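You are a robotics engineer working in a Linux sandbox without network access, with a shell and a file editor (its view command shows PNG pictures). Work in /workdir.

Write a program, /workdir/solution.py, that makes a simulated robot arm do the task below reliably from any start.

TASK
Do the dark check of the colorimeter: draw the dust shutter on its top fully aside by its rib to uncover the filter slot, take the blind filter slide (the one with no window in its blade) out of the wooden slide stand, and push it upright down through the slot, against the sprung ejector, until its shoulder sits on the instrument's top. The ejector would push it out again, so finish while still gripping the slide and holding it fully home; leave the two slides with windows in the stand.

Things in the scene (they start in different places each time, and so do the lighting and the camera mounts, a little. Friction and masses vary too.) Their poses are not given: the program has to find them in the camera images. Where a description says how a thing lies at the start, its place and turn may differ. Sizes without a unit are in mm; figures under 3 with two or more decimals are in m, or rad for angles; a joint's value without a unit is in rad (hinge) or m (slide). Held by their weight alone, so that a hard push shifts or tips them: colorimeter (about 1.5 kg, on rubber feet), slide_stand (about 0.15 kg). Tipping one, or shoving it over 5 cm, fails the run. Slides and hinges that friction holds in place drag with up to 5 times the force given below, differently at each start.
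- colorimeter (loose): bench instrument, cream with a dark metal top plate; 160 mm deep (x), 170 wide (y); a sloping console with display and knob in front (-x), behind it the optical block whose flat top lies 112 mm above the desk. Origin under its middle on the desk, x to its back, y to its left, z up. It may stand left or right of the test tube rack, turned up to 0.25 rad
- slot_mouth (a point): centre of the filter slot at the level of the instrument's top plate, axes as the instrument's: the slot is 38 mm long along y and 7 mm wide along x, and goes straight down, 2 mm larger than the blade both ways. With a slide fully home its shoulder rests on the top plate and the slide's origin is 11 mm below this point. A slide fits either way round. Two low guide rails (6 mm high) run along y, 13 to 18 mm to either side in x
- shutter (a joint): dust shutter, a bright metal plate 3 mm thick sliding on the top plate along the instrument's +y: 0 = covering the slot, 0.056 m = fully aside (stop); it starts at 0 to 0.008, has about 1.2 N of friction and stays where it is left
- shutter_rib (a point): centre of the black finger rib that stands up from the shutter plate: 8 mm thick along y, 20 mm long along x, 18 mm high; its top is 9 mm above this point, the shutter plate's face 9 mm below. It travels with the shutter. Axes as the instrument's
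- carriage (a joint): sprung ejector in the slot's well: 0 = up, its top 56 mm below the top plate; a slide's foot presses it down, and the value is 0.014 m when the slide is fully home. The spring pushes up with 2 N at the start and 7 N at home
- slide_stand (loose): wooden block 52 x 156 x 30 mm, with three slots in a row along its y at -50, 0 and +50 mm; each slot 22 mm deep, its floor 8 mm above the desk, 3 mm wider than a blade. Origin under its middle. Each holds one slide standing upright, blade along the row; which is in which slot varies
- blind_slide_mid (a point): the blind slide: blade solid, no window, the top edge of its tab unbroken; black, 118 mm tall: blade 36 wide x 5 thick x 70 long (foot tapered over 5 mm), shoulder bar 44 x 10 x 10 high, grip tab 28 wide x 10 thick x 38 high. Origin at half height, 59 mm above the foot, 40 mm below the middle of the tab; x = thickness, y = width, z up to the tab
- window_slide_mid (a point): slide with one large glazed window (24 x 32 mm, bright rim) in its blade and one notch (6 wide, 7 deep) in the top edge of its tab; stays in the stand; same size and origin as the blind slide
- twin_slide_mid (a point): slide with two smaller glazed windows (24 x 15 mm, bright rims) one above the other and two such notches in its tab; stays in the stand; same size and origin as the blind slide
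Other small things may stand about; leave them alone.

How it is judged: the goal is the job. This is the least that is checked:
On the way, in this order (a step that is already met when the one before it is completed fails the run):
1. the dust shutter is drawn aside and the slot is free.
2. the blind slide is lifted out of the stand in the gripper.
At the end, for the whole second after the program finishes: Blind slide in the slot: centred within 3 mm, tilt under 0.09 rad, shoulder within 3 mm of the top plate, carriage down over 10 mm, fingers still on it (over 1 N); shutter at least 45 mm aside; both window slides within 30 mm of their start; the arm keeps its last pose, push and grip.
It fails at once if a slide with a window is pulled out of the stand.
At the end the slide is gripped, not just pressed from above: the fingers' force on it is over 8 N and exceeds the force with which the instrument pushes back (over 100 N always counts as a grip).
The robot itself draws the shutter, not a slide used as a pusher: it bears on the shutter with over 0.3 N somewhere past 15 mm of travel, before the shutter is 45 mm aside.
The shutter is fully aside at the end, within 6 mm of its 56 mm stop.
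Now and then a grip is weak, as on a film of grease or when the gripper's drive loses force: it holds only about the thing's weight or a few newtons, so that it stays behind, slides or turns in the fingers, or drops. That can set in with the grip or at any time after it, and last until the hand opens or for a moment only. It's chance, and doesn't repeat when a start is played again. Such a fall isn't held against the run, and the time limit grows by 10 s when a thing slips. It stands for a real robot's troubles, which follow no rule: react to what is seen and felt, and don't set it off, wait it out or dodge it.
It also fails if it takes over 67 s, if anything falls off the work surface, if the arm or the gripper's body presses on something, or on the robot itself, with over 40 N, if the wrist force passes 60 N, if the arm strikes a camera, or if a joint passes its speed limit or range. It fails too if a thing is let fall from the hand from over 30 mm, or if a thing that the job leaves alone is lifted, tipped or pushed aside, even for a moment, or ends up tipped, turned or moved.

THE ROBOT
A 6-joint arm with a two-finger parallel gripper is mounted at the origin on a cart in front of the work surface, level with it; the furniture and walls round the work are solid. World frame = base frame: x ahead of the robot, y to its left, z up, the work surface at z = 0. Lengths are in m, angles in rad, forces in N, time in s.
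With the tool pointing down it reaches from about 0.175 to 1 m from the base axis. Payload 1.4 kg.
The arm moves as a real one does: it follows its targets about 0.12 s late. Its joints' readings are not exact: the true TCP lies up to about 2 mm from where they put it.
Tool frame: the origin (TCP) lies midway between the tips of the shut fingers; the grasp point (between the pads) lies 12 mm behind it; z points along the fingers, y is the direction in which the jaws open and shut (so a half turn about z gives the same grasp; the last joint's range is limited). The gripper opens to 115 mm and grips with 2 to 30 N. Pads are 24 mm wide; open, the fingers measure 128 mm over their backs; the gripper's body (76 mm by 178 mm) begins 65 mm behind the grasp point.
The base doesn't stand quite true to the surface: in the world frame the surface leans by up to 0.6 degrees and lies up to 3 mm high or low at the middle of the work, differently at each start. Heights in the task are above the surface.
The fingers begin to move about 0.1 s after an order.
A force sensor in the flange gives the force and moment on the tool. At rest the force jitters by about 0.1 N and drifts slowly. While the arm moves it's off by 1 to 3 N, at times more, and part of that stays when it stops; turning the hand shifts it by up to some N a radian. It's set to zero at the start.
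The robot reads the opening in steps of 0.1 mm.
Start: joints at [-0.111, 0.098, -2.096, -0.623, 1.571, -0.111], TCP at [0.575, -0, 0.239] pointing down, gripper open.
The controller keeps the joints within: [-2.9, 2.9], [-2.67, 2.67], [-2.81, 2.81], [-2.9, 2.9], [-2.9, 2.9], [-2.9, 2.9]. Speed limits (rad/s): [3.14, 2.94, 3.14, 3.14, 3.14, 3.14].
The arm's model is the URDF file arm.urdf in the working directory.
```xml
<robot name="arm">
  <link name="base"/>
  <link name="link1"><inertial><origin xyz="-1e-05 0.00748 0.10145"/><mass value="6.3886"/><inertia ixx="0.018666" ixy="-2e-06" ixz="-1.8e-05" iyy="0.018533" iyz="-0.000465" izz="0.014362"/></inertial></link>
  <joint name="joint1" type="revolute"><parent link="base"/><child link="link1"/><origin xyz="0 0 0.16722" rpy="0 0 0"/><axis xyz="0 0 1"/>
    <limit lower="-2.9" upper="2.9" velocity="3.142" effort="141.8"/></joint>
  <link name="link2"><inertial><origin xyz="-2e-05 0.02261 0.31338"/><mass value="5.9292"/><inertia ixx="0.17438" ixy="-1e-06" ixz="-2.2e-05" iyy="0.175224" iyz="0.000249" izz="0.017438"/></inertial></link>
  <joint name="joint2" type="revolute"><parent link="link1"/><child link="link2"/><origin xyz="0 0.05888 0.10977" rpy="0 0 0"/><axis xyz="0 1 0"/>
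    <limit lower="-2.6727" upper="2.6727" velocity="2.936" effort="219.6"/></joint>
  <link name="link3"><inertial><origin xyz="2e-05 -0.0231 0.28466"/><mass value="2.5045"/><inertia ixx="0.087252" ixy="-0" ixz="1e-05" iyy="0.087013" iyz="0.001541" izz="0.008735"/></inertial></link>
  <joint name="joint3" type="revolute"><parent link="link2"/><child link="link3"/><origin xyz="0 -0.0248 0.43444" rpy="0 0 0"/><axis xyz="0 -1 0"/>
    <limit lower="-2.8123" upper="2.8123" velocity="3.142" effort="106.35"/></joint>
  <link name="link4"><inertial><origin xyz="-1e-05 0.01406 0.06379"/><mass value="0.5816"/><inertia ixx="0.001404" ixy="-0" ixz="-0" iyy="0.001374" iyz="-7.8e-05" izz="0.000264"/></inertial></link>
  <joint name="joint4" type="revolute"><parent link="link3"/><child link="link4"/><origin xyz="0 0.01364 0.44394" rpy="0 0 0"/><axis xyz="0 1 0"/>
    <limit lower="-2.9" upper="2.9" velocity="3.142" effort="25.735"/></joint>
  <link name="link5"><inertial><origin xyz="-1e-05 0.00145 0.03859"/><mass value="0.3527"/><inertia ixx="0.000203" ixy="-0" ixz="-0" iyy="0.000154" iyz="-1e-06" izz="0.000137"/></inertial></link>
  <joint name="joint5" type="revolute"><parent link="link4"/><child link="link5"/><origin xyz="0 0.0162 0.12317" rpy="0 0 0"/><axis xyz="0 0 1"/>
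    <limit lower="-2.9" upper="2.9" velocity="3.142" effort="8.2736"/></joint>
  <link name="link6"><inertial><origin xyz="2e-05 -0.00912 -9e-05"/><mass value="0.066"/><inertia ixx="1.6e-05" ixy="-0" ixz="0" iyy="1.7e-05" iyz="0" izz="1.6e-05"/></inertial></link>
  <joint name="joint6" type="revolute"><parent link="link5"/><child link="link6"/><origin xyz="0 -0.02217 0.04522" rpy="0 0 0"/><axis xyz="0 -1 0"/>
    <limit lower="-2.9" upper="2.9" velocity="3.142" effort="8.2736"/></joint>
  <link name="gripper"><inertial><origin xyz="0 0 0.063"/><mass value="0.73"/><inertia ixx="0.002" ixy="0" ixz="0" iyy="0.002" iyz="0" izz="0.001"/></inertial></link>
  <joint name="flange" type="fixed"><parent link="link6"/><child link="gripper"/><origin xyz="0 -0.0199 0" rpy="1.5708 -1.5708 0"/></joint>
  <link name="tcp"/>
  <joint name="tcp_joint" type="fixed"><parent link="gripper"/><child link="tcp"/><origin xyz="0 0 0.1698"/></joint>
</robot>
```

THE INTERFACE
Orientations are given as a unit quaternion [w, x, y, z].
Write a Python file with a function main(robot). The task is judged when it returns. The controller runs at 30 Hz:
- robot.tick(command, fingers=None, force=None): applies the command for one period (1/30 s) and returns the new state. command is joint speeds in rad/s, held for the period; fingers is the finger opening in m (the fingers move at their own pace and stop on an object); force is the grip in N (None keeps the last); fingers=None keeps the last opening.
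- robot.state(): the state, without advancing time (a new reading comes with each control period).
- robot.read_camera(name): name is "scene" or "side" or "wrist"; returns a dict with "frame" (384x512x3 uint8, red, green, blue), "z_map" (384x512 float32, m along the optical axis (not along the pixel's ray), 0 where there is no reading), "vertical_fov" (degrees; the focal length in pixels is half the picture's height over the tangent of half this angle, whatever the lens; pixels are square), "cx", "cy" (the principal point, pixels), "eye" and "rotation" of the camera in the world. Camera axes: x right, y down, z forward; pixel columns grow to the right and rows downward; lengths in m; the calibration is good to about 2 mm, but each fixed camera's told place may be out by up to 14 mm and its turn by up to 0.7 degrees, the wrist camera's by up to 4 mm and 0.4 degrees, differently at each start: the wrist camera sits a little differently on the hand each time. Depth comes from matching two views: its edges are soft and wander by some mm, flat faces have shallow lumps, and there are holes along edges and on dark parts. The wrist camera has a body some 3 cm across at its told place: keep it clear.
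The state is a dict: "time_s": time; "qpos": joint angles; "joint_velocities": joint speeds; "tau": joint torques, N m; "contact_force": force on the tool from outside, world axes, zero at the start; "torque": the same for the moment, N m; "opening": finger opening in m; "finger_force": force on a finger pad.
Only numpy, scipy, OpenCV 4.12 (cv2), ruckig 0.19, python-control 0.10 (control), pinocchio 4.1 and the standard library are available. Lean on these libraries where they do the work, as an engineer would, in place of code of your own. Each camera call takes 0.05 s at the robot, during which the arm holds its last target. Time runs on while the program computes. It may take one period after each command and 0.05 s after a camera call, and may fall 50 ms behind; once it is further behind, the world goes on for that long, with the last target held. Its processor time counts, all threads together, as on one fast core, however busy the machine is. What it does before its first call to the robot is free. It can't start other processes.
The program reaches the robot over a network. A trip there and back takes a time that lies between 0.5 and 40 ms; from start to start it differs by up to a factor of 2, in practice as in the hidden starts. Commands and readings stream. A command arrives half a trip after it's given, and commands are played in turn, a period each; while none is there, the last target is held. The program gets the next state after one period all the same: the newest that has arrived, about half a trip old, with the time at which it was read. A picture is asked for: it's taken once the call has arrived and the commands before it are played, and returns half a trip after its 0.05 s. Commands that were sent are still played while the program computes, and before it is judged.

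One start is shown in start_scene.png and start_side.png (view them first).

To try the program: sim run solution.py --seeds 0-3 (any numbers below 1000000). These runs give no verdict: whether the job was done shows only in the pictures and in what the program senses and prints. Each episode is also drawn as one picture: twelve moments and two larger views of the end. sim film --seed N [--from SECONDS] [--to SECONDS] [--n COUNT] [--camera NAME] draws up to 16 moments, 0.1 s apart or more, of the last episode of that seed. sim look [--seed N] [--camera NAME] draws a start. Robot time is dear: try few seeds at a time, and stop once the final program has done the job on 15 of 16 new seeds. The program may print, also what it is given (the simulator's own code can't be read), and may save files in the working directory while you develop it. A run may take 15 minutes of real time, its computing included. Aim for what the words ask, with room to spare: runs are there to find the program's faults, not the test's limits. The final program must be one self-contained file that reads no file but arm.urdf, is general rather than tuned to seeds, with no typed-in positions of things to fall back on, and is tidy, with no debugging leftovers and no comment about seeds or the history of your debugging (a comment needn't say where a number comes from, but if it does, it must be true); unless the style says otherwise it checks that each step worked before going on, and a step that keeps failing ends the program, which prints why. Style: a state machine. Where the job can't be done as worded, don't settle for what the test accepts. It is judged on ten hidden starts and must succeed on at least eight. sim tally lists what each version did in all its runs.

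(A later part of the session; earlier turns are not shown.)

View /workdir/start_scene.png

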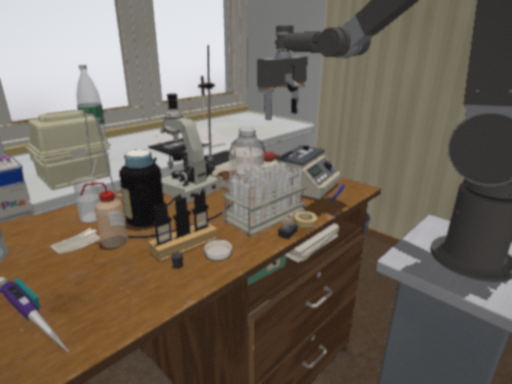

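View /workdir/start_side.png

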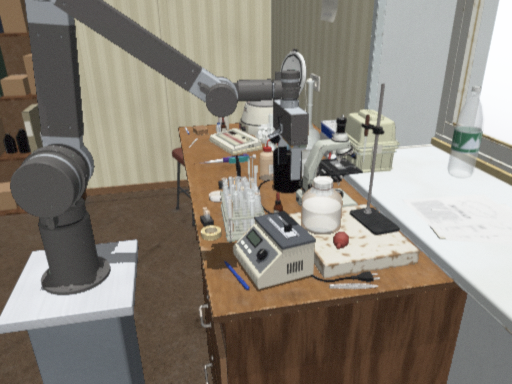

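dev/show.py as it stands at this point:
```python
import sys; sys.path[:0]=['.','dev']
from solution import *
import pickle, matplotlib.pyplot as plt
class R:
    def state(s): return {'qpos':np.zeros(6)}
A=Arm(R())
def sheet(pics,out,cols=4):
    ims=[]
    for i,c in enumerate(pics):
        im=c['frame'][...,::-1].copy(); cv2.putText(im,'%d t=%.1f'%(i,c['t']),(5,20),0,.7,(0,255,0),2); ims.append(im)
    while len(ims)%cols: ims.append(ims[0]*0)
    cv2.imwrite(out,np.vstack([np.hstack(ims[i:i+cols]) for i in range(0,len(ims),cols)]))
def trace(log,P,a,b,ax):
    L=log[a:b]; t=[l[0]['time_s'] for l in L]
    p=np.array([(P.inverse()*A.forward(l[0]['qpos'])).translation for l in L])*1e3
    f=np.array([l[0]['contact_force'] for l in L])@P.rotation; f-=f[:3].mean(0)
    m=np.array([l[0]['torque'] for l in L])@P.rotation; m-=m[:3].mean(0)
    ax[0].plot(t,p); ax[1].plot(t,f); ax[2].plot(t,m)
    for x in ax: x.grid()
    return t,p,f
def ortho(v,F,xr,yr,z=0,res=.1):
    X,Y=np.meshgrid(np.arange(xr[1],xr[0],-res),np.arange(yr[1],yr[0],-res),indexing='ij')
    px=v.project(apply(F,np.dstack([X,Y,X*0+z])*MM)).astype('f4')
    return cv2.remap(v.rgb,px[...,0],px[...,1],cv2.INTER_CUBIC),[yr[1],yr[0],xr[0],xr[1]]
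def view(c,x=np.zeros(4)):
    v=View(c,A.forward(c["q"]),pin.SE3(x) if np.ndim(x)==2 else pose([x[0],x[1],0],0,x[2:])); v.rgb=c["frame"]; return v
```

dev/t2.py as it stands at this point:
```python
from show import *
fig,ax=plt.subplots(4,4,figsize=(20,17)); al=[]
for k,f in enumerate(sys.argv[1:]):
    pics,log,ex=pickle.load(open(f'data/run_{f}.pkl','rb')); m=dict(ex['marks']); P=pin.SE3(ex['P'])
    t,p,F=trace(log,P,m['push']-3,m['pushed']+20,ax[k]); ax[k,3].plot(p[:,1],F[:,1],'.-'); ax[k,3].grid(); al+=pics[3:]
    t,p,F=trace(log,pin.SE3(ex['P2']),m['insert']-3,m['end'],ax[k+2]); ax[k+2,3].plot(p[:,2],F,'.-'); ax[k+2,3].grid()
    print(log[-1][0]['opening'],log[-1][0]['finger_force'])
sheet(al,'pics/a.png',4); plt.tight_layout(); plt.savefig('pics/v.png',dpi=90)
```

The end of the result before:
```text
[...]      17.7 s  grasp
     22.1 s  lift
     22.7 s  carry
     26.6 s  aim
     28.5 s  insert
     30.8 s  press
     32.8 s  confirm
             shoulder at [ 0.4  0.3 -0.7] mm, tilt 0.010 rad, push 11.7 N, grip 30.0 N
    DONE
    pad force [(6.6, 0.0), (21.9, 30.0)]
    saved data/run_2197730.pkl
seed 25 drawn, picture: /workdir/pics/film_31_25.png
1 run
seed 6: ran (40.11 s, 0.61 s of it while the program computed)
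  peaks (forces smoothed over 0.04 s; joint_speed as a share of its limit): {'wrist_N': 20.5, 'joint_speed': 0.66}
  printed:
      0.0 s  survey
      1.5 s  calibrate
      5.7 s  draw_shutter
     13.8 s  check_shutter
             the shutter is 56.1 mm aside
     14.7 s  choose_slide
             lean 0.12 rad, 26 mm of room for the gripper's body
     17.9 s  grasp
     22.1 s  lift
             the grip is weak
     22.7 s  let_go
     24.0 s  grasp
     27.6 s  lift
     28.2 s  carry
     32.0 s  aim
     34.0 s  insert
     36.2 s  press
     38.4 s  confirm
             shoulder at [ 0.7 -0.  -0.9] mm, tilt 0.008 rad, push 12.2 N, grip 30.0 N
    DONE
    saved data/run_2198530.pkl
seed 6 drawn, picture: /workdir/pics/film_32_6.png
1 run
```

```bash
cd /workdir; cat > dev/t11.py <<'E'
from show import *
pics,log,ex=pickle.load(open('data/run_2198530.pkl','rb'))
L=[l[0] for l in log if 19<l[0]['time_s']<30]
plt.figure(figsize=(10,4)); plt.plot([s['time_s'] for s in L],[s['contact_force']-L[30]['contact_force'] for s in L]); plt.grid(); plt.savefig('pics/v.png')
E
python dev/t11.py; sim film --seed 6 --from 20.5 --to 29.5 --n 10 --camera side; cat solution.py | sed -n 430,700p; awk 'length>120' solution.py
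```

View /workdir/pics/v.png

View /workdir/pics/film_32_6.png

```text
picture: /workdir/pics/part_1_6.png
    """The frame of the slide between the jaws, from its side profile in the depth picture.

    The pads leave it free only to shift and roll in its own plane. Points below the height floor are left out.
    """
    nominal = view.hand * NOMINAL_GRIP.inverse()
    points = view.cloud(nominal, view.points[..., 2] > floor)
    points = within(points, [0, 10 * MM, 5 * MM], [3 * MM, 50 * MM, 90 * MM])[:, 1:]
    if len(points) < 150:
        return None

    def distances(p, points):
        y, z, roll = p
        turn = np.array([[np.cos(roll), -np.sin(roll)], [np.sin(roll), np.cos(roll)]])
        local = (points - [y * MM, z * MM]) @ turn
        return np.minimum(PROFILE_POINTS.query(local, distance_upper_bound=8 * MM)[0], 8 * MM) / MM

    pivot = (GRIP_HEIGHT + 15 * MM) / MM
    guesses = [(y + pivot * np.sin(roll), z, roll)
               for y, z, roll in product((-6, -3, 0, 3, 6), range(-30, 37, 3), np.linspace(-0.4, 0.4, 9))]
    few = points[::len(points) // 100]
    guess = np.array(min(guesses, key=lambda p: np.minimum(distances(p, few), 4).sum()))
    y, z, roll = best = guess + least_squares(lambda p: distances(guess + p, points), np.zeros(3), loss="cauchy",
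                                              f_scale=0.7, x_scale=[1, 1, 0.02], max_nfev=25).x
    high = points[distances(best, points) < 1.2, 1] > z * MM + 35 * MM
    if min(high.sum(), (~high).sum()) < 100:
        return None
    return nominal * pose([0, y * MM, z * MM], 0, [roll, 0])


def tallest_between(view, start, end):
    """Height of the tallest thing beside the straight way between two places."""
    points = view.points[view.off_hand()]
    way = (end - start)[:2]
    offset = points[:, :2] - start[:2]
    aside = offset - np.clip(offset @ way / (way @ way), 0, 1)[:, None] * way
    return np.sort(points[np.linalg.norm(aside, axis=1) < 70 * MM, 2])[-4]


def body_clearances(view, hands):
    """For each pose of the hand, how far the gripper's body would be from everything in sight."""
    solid = view.off_hand() & (ndimage.morphological_gradient(view.depth, 3) < 10 * MM)
    clearances = []
    for hand in hands:
        points = view.cloud(hand, solid)
        beyond = np.c_[np.abs(points[:, :2]) - BODY_HALF_SIZE, BODY_HEIGHT - points[:, 2]]
        clearances.append(np.partition(np.linalg.norm(np.maximum(beyond, 0), axis=1), 5)[5])
    return np.array(clearances)


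# ------------------------------------------------------------------ the job

class DarkCheck:
    """The states of the job. Each returns the next one, or None when the job is done."""

    MAX_VISITS = 6
    SURVEY_POSES = [pose([0.43, y, 0.52], 0, [0, -0.2]) for y in (0.17, 0.35, 0.0)]
    AIM_OFFSETS = np.array([(0, 0), (0, 0), (1.5, 0), (-1.5, 0), (0, 2), (0, -2)]) * MM
    LEANS = (0.0, 0.06, 0.12)  # within a slide's play in the stand
    STEADYING_FORCE = 15.0
    SEATING_FORCE = EJECTOR_FORCE + 3.0

    def __init__(self, robot):
        self.arm = Arm(robot)
        self.visits = Counter()
        self.trouble = ""
        self.mount_error = pin.SE3.Identity()
        self.instrument = self.stand = self.slide = self.grip = None
        self.rib = self.safe_height = self.lean = None

    def run(self):
        state = self.survey
        while state:
            self.visits[state] += 1
            if self.visits[state] > self.MAX_VISITS:
                raise Failure(f"{state.__name__} keeps failing: {self.trouble}")
            print(f"{self.arm.state['time_s']:5.1f} s  {state.__name__}")
            state = state()

    def retry(self, state, trouble):
        print(f"         {trouble}")
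        self.trouble = trouble
        return state

    def look(self):
        self.arm.settle()
        return View(self.arm.robot.read_camera("wrist"), self.arm.hand, self.mount_error)

    @property
    def slot(self):
        """The frame of a slide that is fully home."""
        return shifted(self.instrument, y=SLOT_Y)

    @property
    def resting(self):
        """The frame of a slide that stands on the ejector."""
        return shifted(self.slot, z=EJECTOR_TRAVEL)

    @property
    def stand_top(self):
        return shifted(self.stand, z=STAND_TOP)

    def holding(self):
        return abs(self.arm.state["opening"] - TAB_THICKNESS) < 1.5 * MM

    def gripping_firmly(self):
        return self.holding() and self.arm.state["finger_force"] > 0.9 * GRIP_FORCE

    def close_on_tab(self, slide):
        goal = slide * NOMINAL_GRIP
        self.arm.move(goal, speed=0.15)
        self.arm.align(goal)
        self.arm.tare()
        self.arm.fingers(0.0)
        self.arm.wait(0.5)
        self.grip = NOMINAL_GRIP

    def measure_grip(self, above):
        """Find how the slide sits in the hand, above a surface. Returns its frame, or None if it is gone."""
        view = self.look()
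        slide = find_held_slide(view, above.translation[2] + 7 * MM) if self.holding() else None
        if slide:
            self.grip = slide.inverse() * view.hand
        return slide

    def grip_has_shifted(self):
        shift = self.grip * NOMINAL_GRIP.inverse()
        return np.linalg.norm(shift.translation) > 4 * MM or np.linalg.norm(pin.log3(shift.rotation)) > 0.04

    def shoulder_height(self):
        """Of the held slide, above the top plate."""
        return (self.slot.inverse() * self.arm.hand * self.grip.inverse()).translation[2]

    def side_force(self):
        """The sideways force on the hand, less the sensor's error in motion."""
        force = self.arm.force(self.slot) * [1, 1, 0]
        return force - np.clip(force, -1.5, 1.5)

    # -------------------------------------------------------------- states

    def survey(self):
        """Find the instrument and the stand from high above the desk."""
        self.arm.move(self.SURVEY_POSES[(self.visits[self.survey] - 1) % len(self.SURVEY_POSES)])
        view = self.look()
        self.instrument = find_plate(view) or self.instrument
        if self.instrument:
            self.stand = find_stand(view, shifted(self.instrument, z=-PLATE_HEIGHT)) or self.stand
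        if not self.stand:
            return self.retry(self.survey, "the instrument and the stand are not both in sight")
        self.safe_height = tallest_between(view, self.stand.translation, self.slot.translation) + 55 * MM
        return self.calibrate

    def calibrate(self):
        """See the instrument from two opposite turns of the hand; they differ by the camera's mounting error."""
        self.mount_error = pin.SE3.Identity()
        height = (85 + 10 * self.visits[self.calibrate]) * MM
        sightings = []
        for yaw in (-QUARTER, QUARTER):
            self.arm.move(shifted(self.instrument, z=height, yaw=yaw))
            view = self.look()
            seen = find_instrument(view)
            self.rib = seen and find_rib(view, seen)
            if self.rib is None:
                return self.retry(self.calibrate, "the rails and the rib are not to be seen")
            sightings.append((view.hand, view.hand.inverse() * seen))

        def error(p):
            return pose([p[0], p[1], 0], 0, p[2:])

        def mismatch(p):
            first, second = (hand * error(p) * seen for hand, seen in sightings)
            return np.r_[(first.translation - second.translation)[:2], first.rotation[:2, 2] - second.rotation[:2, 2]]

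        self.mount_error = error(least_squares(mismatch, np.zeros(4)).x)
        if np.linalg.norm(self.mount_error.translation) > 10 * MM:
            return self.retry(self.calibrate, "the two views of the instrument disagree")
        hand, seen = sightings[-1]
        self.instrument = hand * self.mount_error * seen
        return self.draw_shutter

    def draw_shutter(self):
        """Push the rib to its stop with the shut fingers.

        The shutter may drag as hard as the instrument's feet hold, so the fingertips also bear down on it.
        """
        arm, top = self.arm, self.instrument
        reach = PAD_HALF_WIDTH + 4 * MM
        start = shifted(top, y=self.rib - reach - 4 * MM, z=10 * MM, yaw=QUARTER)
        arm.fingers(0.0)
        arm.move(shifted(start, z=30 * MM))
        arm.move(start, speed=0.1)
        arm.align(start)
        arm.tare()
        for _ in range(20):
            if arm.force(top)[1] < -2.0 or arm.position(top)[1] > self.rib - reach:
                break
            arm.creep(top, [0, 12 * MM, -3 * MM])
        while arm.force(top)[2] < 5.0 + abs(arm.force(top)[1]):  # more than rubbing down the rib gives
            if apply(top.inverse(), arm.target.translation)[2] < -8 * MM:
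                arm.move(shifted(start, z=30 * MM))
                return self.retry(self.check_shutter, "the fingers did not meet the shutter")
            arm.creep(top, [0, 0, -6 * MM], arm.force(top) * [1, 0, 0])

        drag = []
        for count in range(240):
            force, (_, y, touch_height) = arm.force(top), arm.position(top)
            left = RIB_ASIDE_Y - reach - y
            drag.append(-force[1])
            at_stop = left < 3 * MM and drag[-1] > np.median(drag) + 2.0
            if at_stop or left < -2 * MM or drag[-1] > 12.0:
                break
            speed = np.clip(3 * left, 4 * MM, min(35 * MM, (4 + 2 * count) * MM))
            arm.creep(top, [0, speed, 0], [force[0], 0, force[2] - self.STEADYING_FORCE])
        for _ in range(15):
            arm.creep(top, [0, 0, 0], arm.force(top) * [1, 2, 0.5])
        for _ in range(12):
            arm.creep(top, [0, -2 * MM, 15 * MM], arm.force(top) * [1, 0, 0])
        arm.move(shifted(arm.target, x=-2 * MM, z=30 * MM), speed=0.15)

        # The touch shows the camera's error in height, which turning the hand cannot.
        self.mount_error = pose([0, 0, touch_height - SHUTTER_FACE]) * self.mount_error
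        return self.check_shutter

    def check_shutter(self):
        """See that the shutter is at its stop, and where the instrument stands now."""
        self.arm.fingers(WIDE_OPEN)
        self.arm.move(shifted(self.instrument, y=-15 * MM, z=(65 + 10 * self.visits[self.check_shutter]) * MM,
                              yaw=QUARTER))
        view = self.look()
        seen = find_instrument(view)
        self.rib = seen and find_rib(view, seen)
        if self.rib is None:
            return self.retry(self.check_shutter, "the rails and the rib are not to be seen")
        self.instrument = seen
        print(f"         the shutter is {(self.rib - SLOT_Y) / MM:.1f} mm aside")
        if self.rib < RIB_ASIDE_Y - 2 * MM:
            return self.retry(self.draw_shutter, "the shutter is short of its stop")
        return self.choose_slide

    def choose_slide(self):
        """Look at the slides' faces from behind the stand and pick the one without a window."""
        back = (46 - 10 * self.visits[self.choose_slide]) * MM
        self.arm.fingers(WIDE_OPEN)
        self.arm.travel(self.stand * pose([back, 0, 182 * MM], 0, [0, 0.25]), self.safe_height)
        view = self.look()
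        stand = refine_stand(view, self.stand)
        self.slide = stand and find_blind_slide(view, stand)
        if not self.slide:
            return self.retry(self.choose_slide, "no blind slide is to be seen in the stand")
        self.stand = stand

        # Beside something tall, the hand makes room by taking the slide at a lean.
        room = body_clearances(view, [leant(self.slide, lean) * NOMINAL_GRIP for lean in self.LEANS])
        best = np.minimum(room, 12 * MM).argmax()
        if room[best] < 2 * MM:
            raise Failure("there is no room for the gripper above the blind slide")
        self.lean = self.LEANS[best]
        print(f"         lean {self.lean} rad, {room[best] / MM:.0f} mm of room for the gripper's body")
        return self.grasp

    def grasp(self):
        """Grip the slide's tab across its thickness."""
        self.arm.fingers(50 * MM)
        self.arm.move(shifted(self.slide * NOMINAL_GRIP, z=55 * MM))
        tab = find_tab(self.look(), self.slide)
        if not tab:
            return self.retry(self.choose_slide, "the tab is not where it was seen")
        across, higher = tab
        tab_top = apply(self.slide, np.array([across, 0, TAB_TOP]))
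        upright = abs(across) < 3.5 * MM  # a tab further out belongs to a slide that leans in its slot
        self.slide = shifted(self.slide, x=across if upright else 0, z=higher)
        slide = leant(self.slide, self.lean)
```

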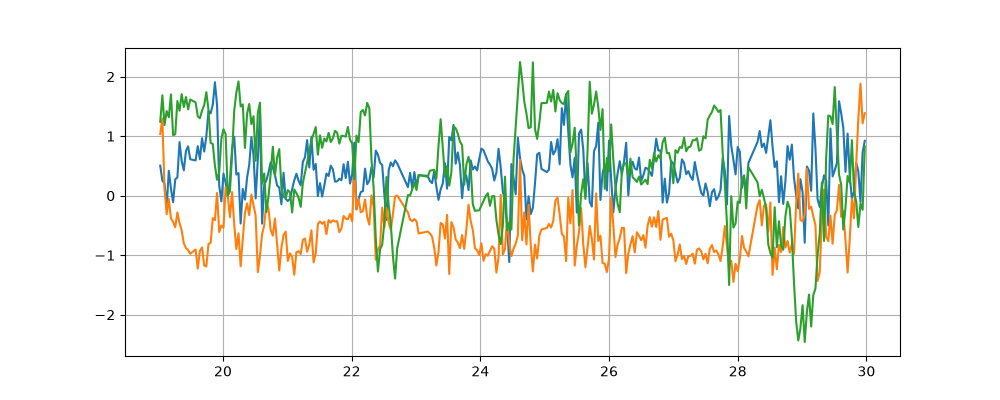

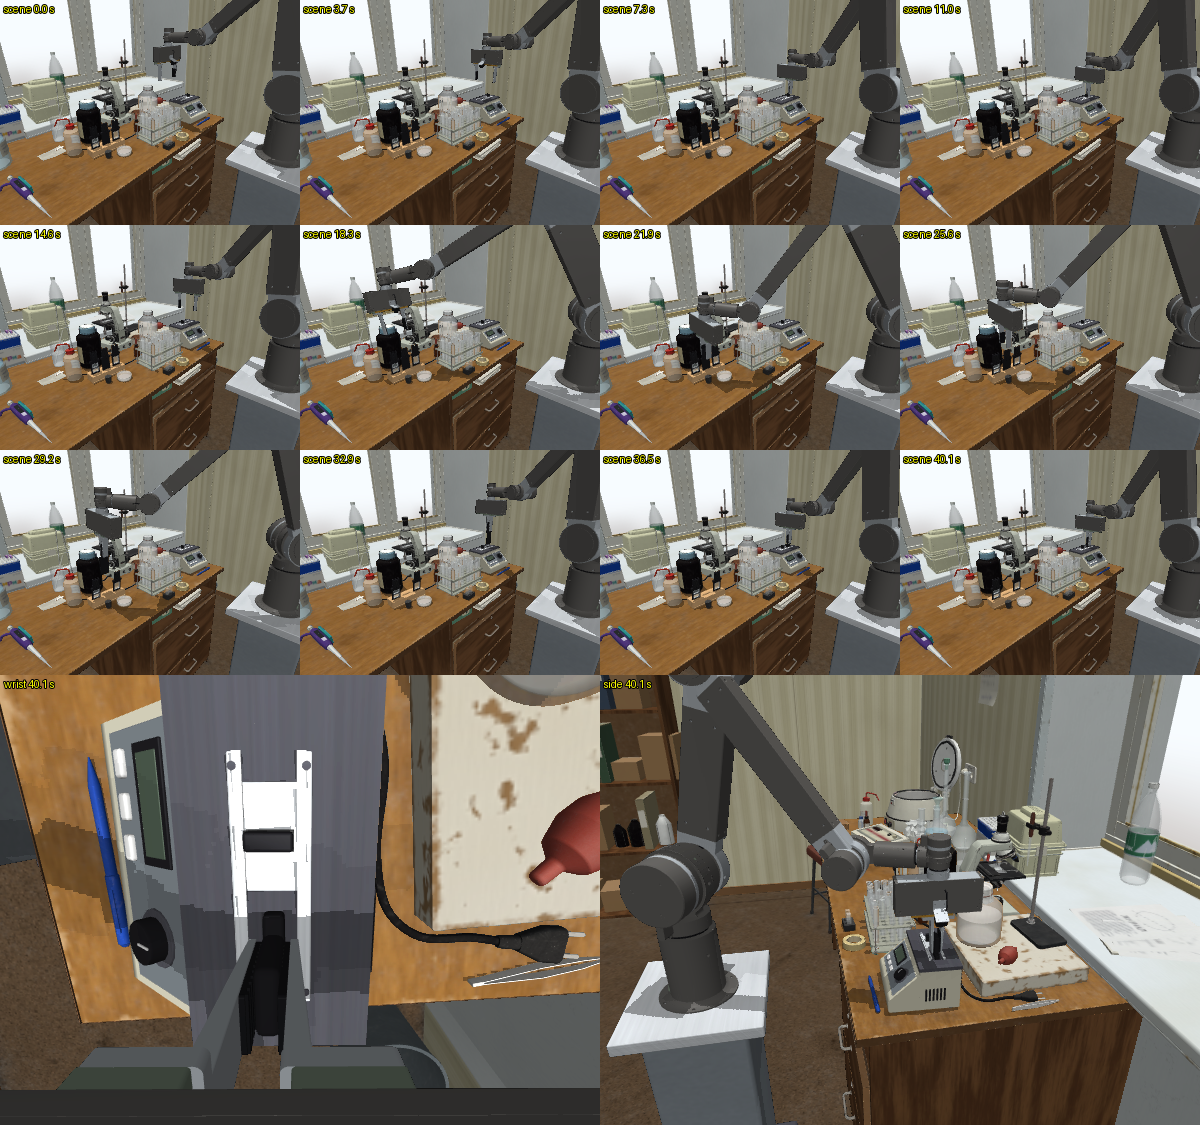

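```bash
cd /workdir; python - <<'E'
s=open('solution.py').read()
a='''        self.arm.fingers(WIDE_OPEN)
        self.arm.travel(self.stand * pose([back, 0, 182 * MM], 0, [0, 0.25]), self.safe_height)
'''
b='''        self.arm.travel(self.stand * pose([back, 0, 182 * MM], 0, [0, 0.25]), self.safe_height)
        self.arm.fingers(WIDE_OPEN)
        self.arm.wait(0.2)
'''
assert a in s; s=s.replace(a,b)
s=s.replace("        for _ in range(15):\n            arm.creep(top, [0, 0, 0]","\n        # Take the load off before leaving, or the arm's spring would shove the instrument.\n        for _ in range(15):\n            arm.creep(top, [0, 0, 0]")
open('solution.py','w').write(s)
E
sim run solution.py --seeds 100-107 > dev/final1.txt; grep -vE "^ +[0-9.]+ s  (survey|calibrate|draw_sh|check_sh|choose|grasp$|lift|carry|aim|insert|press|confirm)|printed" dev/final1.txt
```

```text
seed 100: ran (33.27 s, 0.42 s of it while the program computed)
  peaks (forces smoothed over 0.04 s; joint_speed as a share of its limit): {'wrist_N': 19.53, 'joint_speed': 0.66}
             the shutter is 55.8 mm aside
             lean 0.0 rad, 43 mm of room for the gripper's body
             shoulder at [ 0.5  0.1 -0.2] mm, tilt 0.006 rad, push 11.4 N, grip 30.0 N
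    Done: the blind slide is held home.
seed 101: ran (34.88 s, 0.51 s of it while the program computed)
  peaks (forces smoothed over 0.04 s; joint_speed as a share of its limit): {'wrist_N': 18.64, 'joint_speed': 0.66}
             the shutter is 56.4 mm aside
             lean 0.0 rad, 44 mm of room for the gripper's body
             shoulder at [ 0.4  0.3 -1.1] mm, tilt 0.008 rad, push 10.9 N, grip 30.0 N
    Done: the blind slide is held home.
seed 102: ran (32.31 s, 0.39 s of it while the program computed)
  peaks (forces smoothed over 0.04 s; joint_speed as a share of its limit): {'wrist_N': 19.55, 'joint_speed': 0.66}
             the shutter is 55.9 mm aside
             lean 0.0 rad, 43 mm of room for the gripper's body
             shoulder at [ 0.5 -0.3  0.2] mm, tilt 0.007 rad, push 11.8 N, grip 30.0 N
    Done: the blind slide is held home.
seed 103: ran (32.92 s, 0.32 s of it while the program computed)
  peaks (forces smoothed over 0.04 s; joint_speed as a share of its limit): {'wrist_N': 17.3, 'joint_speed': 0.66}
             the shutter is 56.3 mm aside
             lean 0.0 rad, 43 mm of room for the gripper's body
             shoulder at [ 0.4 -0.2 -0.1] mm, tilt 0.007 rad, push 11.1 N, grip 30.0 N
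    Done: the blind slide is held home.
seed 104: ran (38.73 s, 0.47 s of it while the program computed)
  peaks (forces smoothed over 0.04 s; joint_speed as a share of its limit): {'wrist_N': 20.65, 'joint_speed': 0.66}
             the shutter is 56.0 mm aside
             lean 0.0 rad, 43 mm of room for the gripper's body
             the grip is weak
     21.9 s  let_go
             shoulder at [ 0.4 -0.1 -0. ] mm, tilt 0.004 rad, push 12.1 N, grip 29.9 N
    Done: the blind slide is held home.
seed 105: ran (33.63 s, 0.39 s of it while the program computed)
  peaks (forces smoothed over 0.04 s; joint_speed as a share of its limit): {'wrist_N': 19.27, 'joint_speed': 0.66}
             the shutter is 55.8 mm aside
             lean 0.0 rad, 43 mm of room for the gripper's body
             shoulder at [ 0.4  0.3 -0.6] mm, tilt 0.011 rad, push 11.2 N, grip 30.0 N
    Done: the blind slide is held home.
seed 106: ran (33.67 s, 0.43 s of it while the program computed)
  peaks (forces smoothed over 0.04 s; joint_speed as a share of its limit): {'wrist_N': 18.38, 'joint_speed': 0.66}
             the shutter is 55.8 mm aside
             lean 0.0 rad, 42 mm of room for the gripper's body
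             shoulder at [0.1 0.2 0.3] mm, tilt 0.005 rad, push 11.8 N, grip 30.0 N
    Done: the blind slide is held home.
seed 107: ran (33.83 s, 0.5 s of it while the program computed)
  peaks (forces smoothed over 0.04 s; joint_speed as a share of its limit): {'wrist_N': 20.52, 'joint_speed': 0.66}
             the shutter is 56.0 mm aside
             lean 0.06 rad, 19 mm of room for the gripper's body
             shoulder at [ 0.3  0.3 -0.7] mm, tilt 0.006 rad, push 12.2 N, grip 30.0 N
    Done: the blind slide is held home.
seed 100 drawn, picture: /workdir/pics/film_40_100.png
seed 101 drawn, picture: /workdir/pics/film_40_101.png
seed 102 drawn, picture: /workdir/pics/film_40_102.png
seed 103 drawn, picture: /workdir/pics/film_40_103.png
seed 104 drawn, picture: /workdir/pics/film_40_104.png
seed 105 drawn, picture: /workdir/pics/film_40_105.png
seed 106 drawn, picture: /workdir/pics/film_40_106.png
seed 107 drawn, picture: /workdir/pics/film_40_107.png
8 run
```

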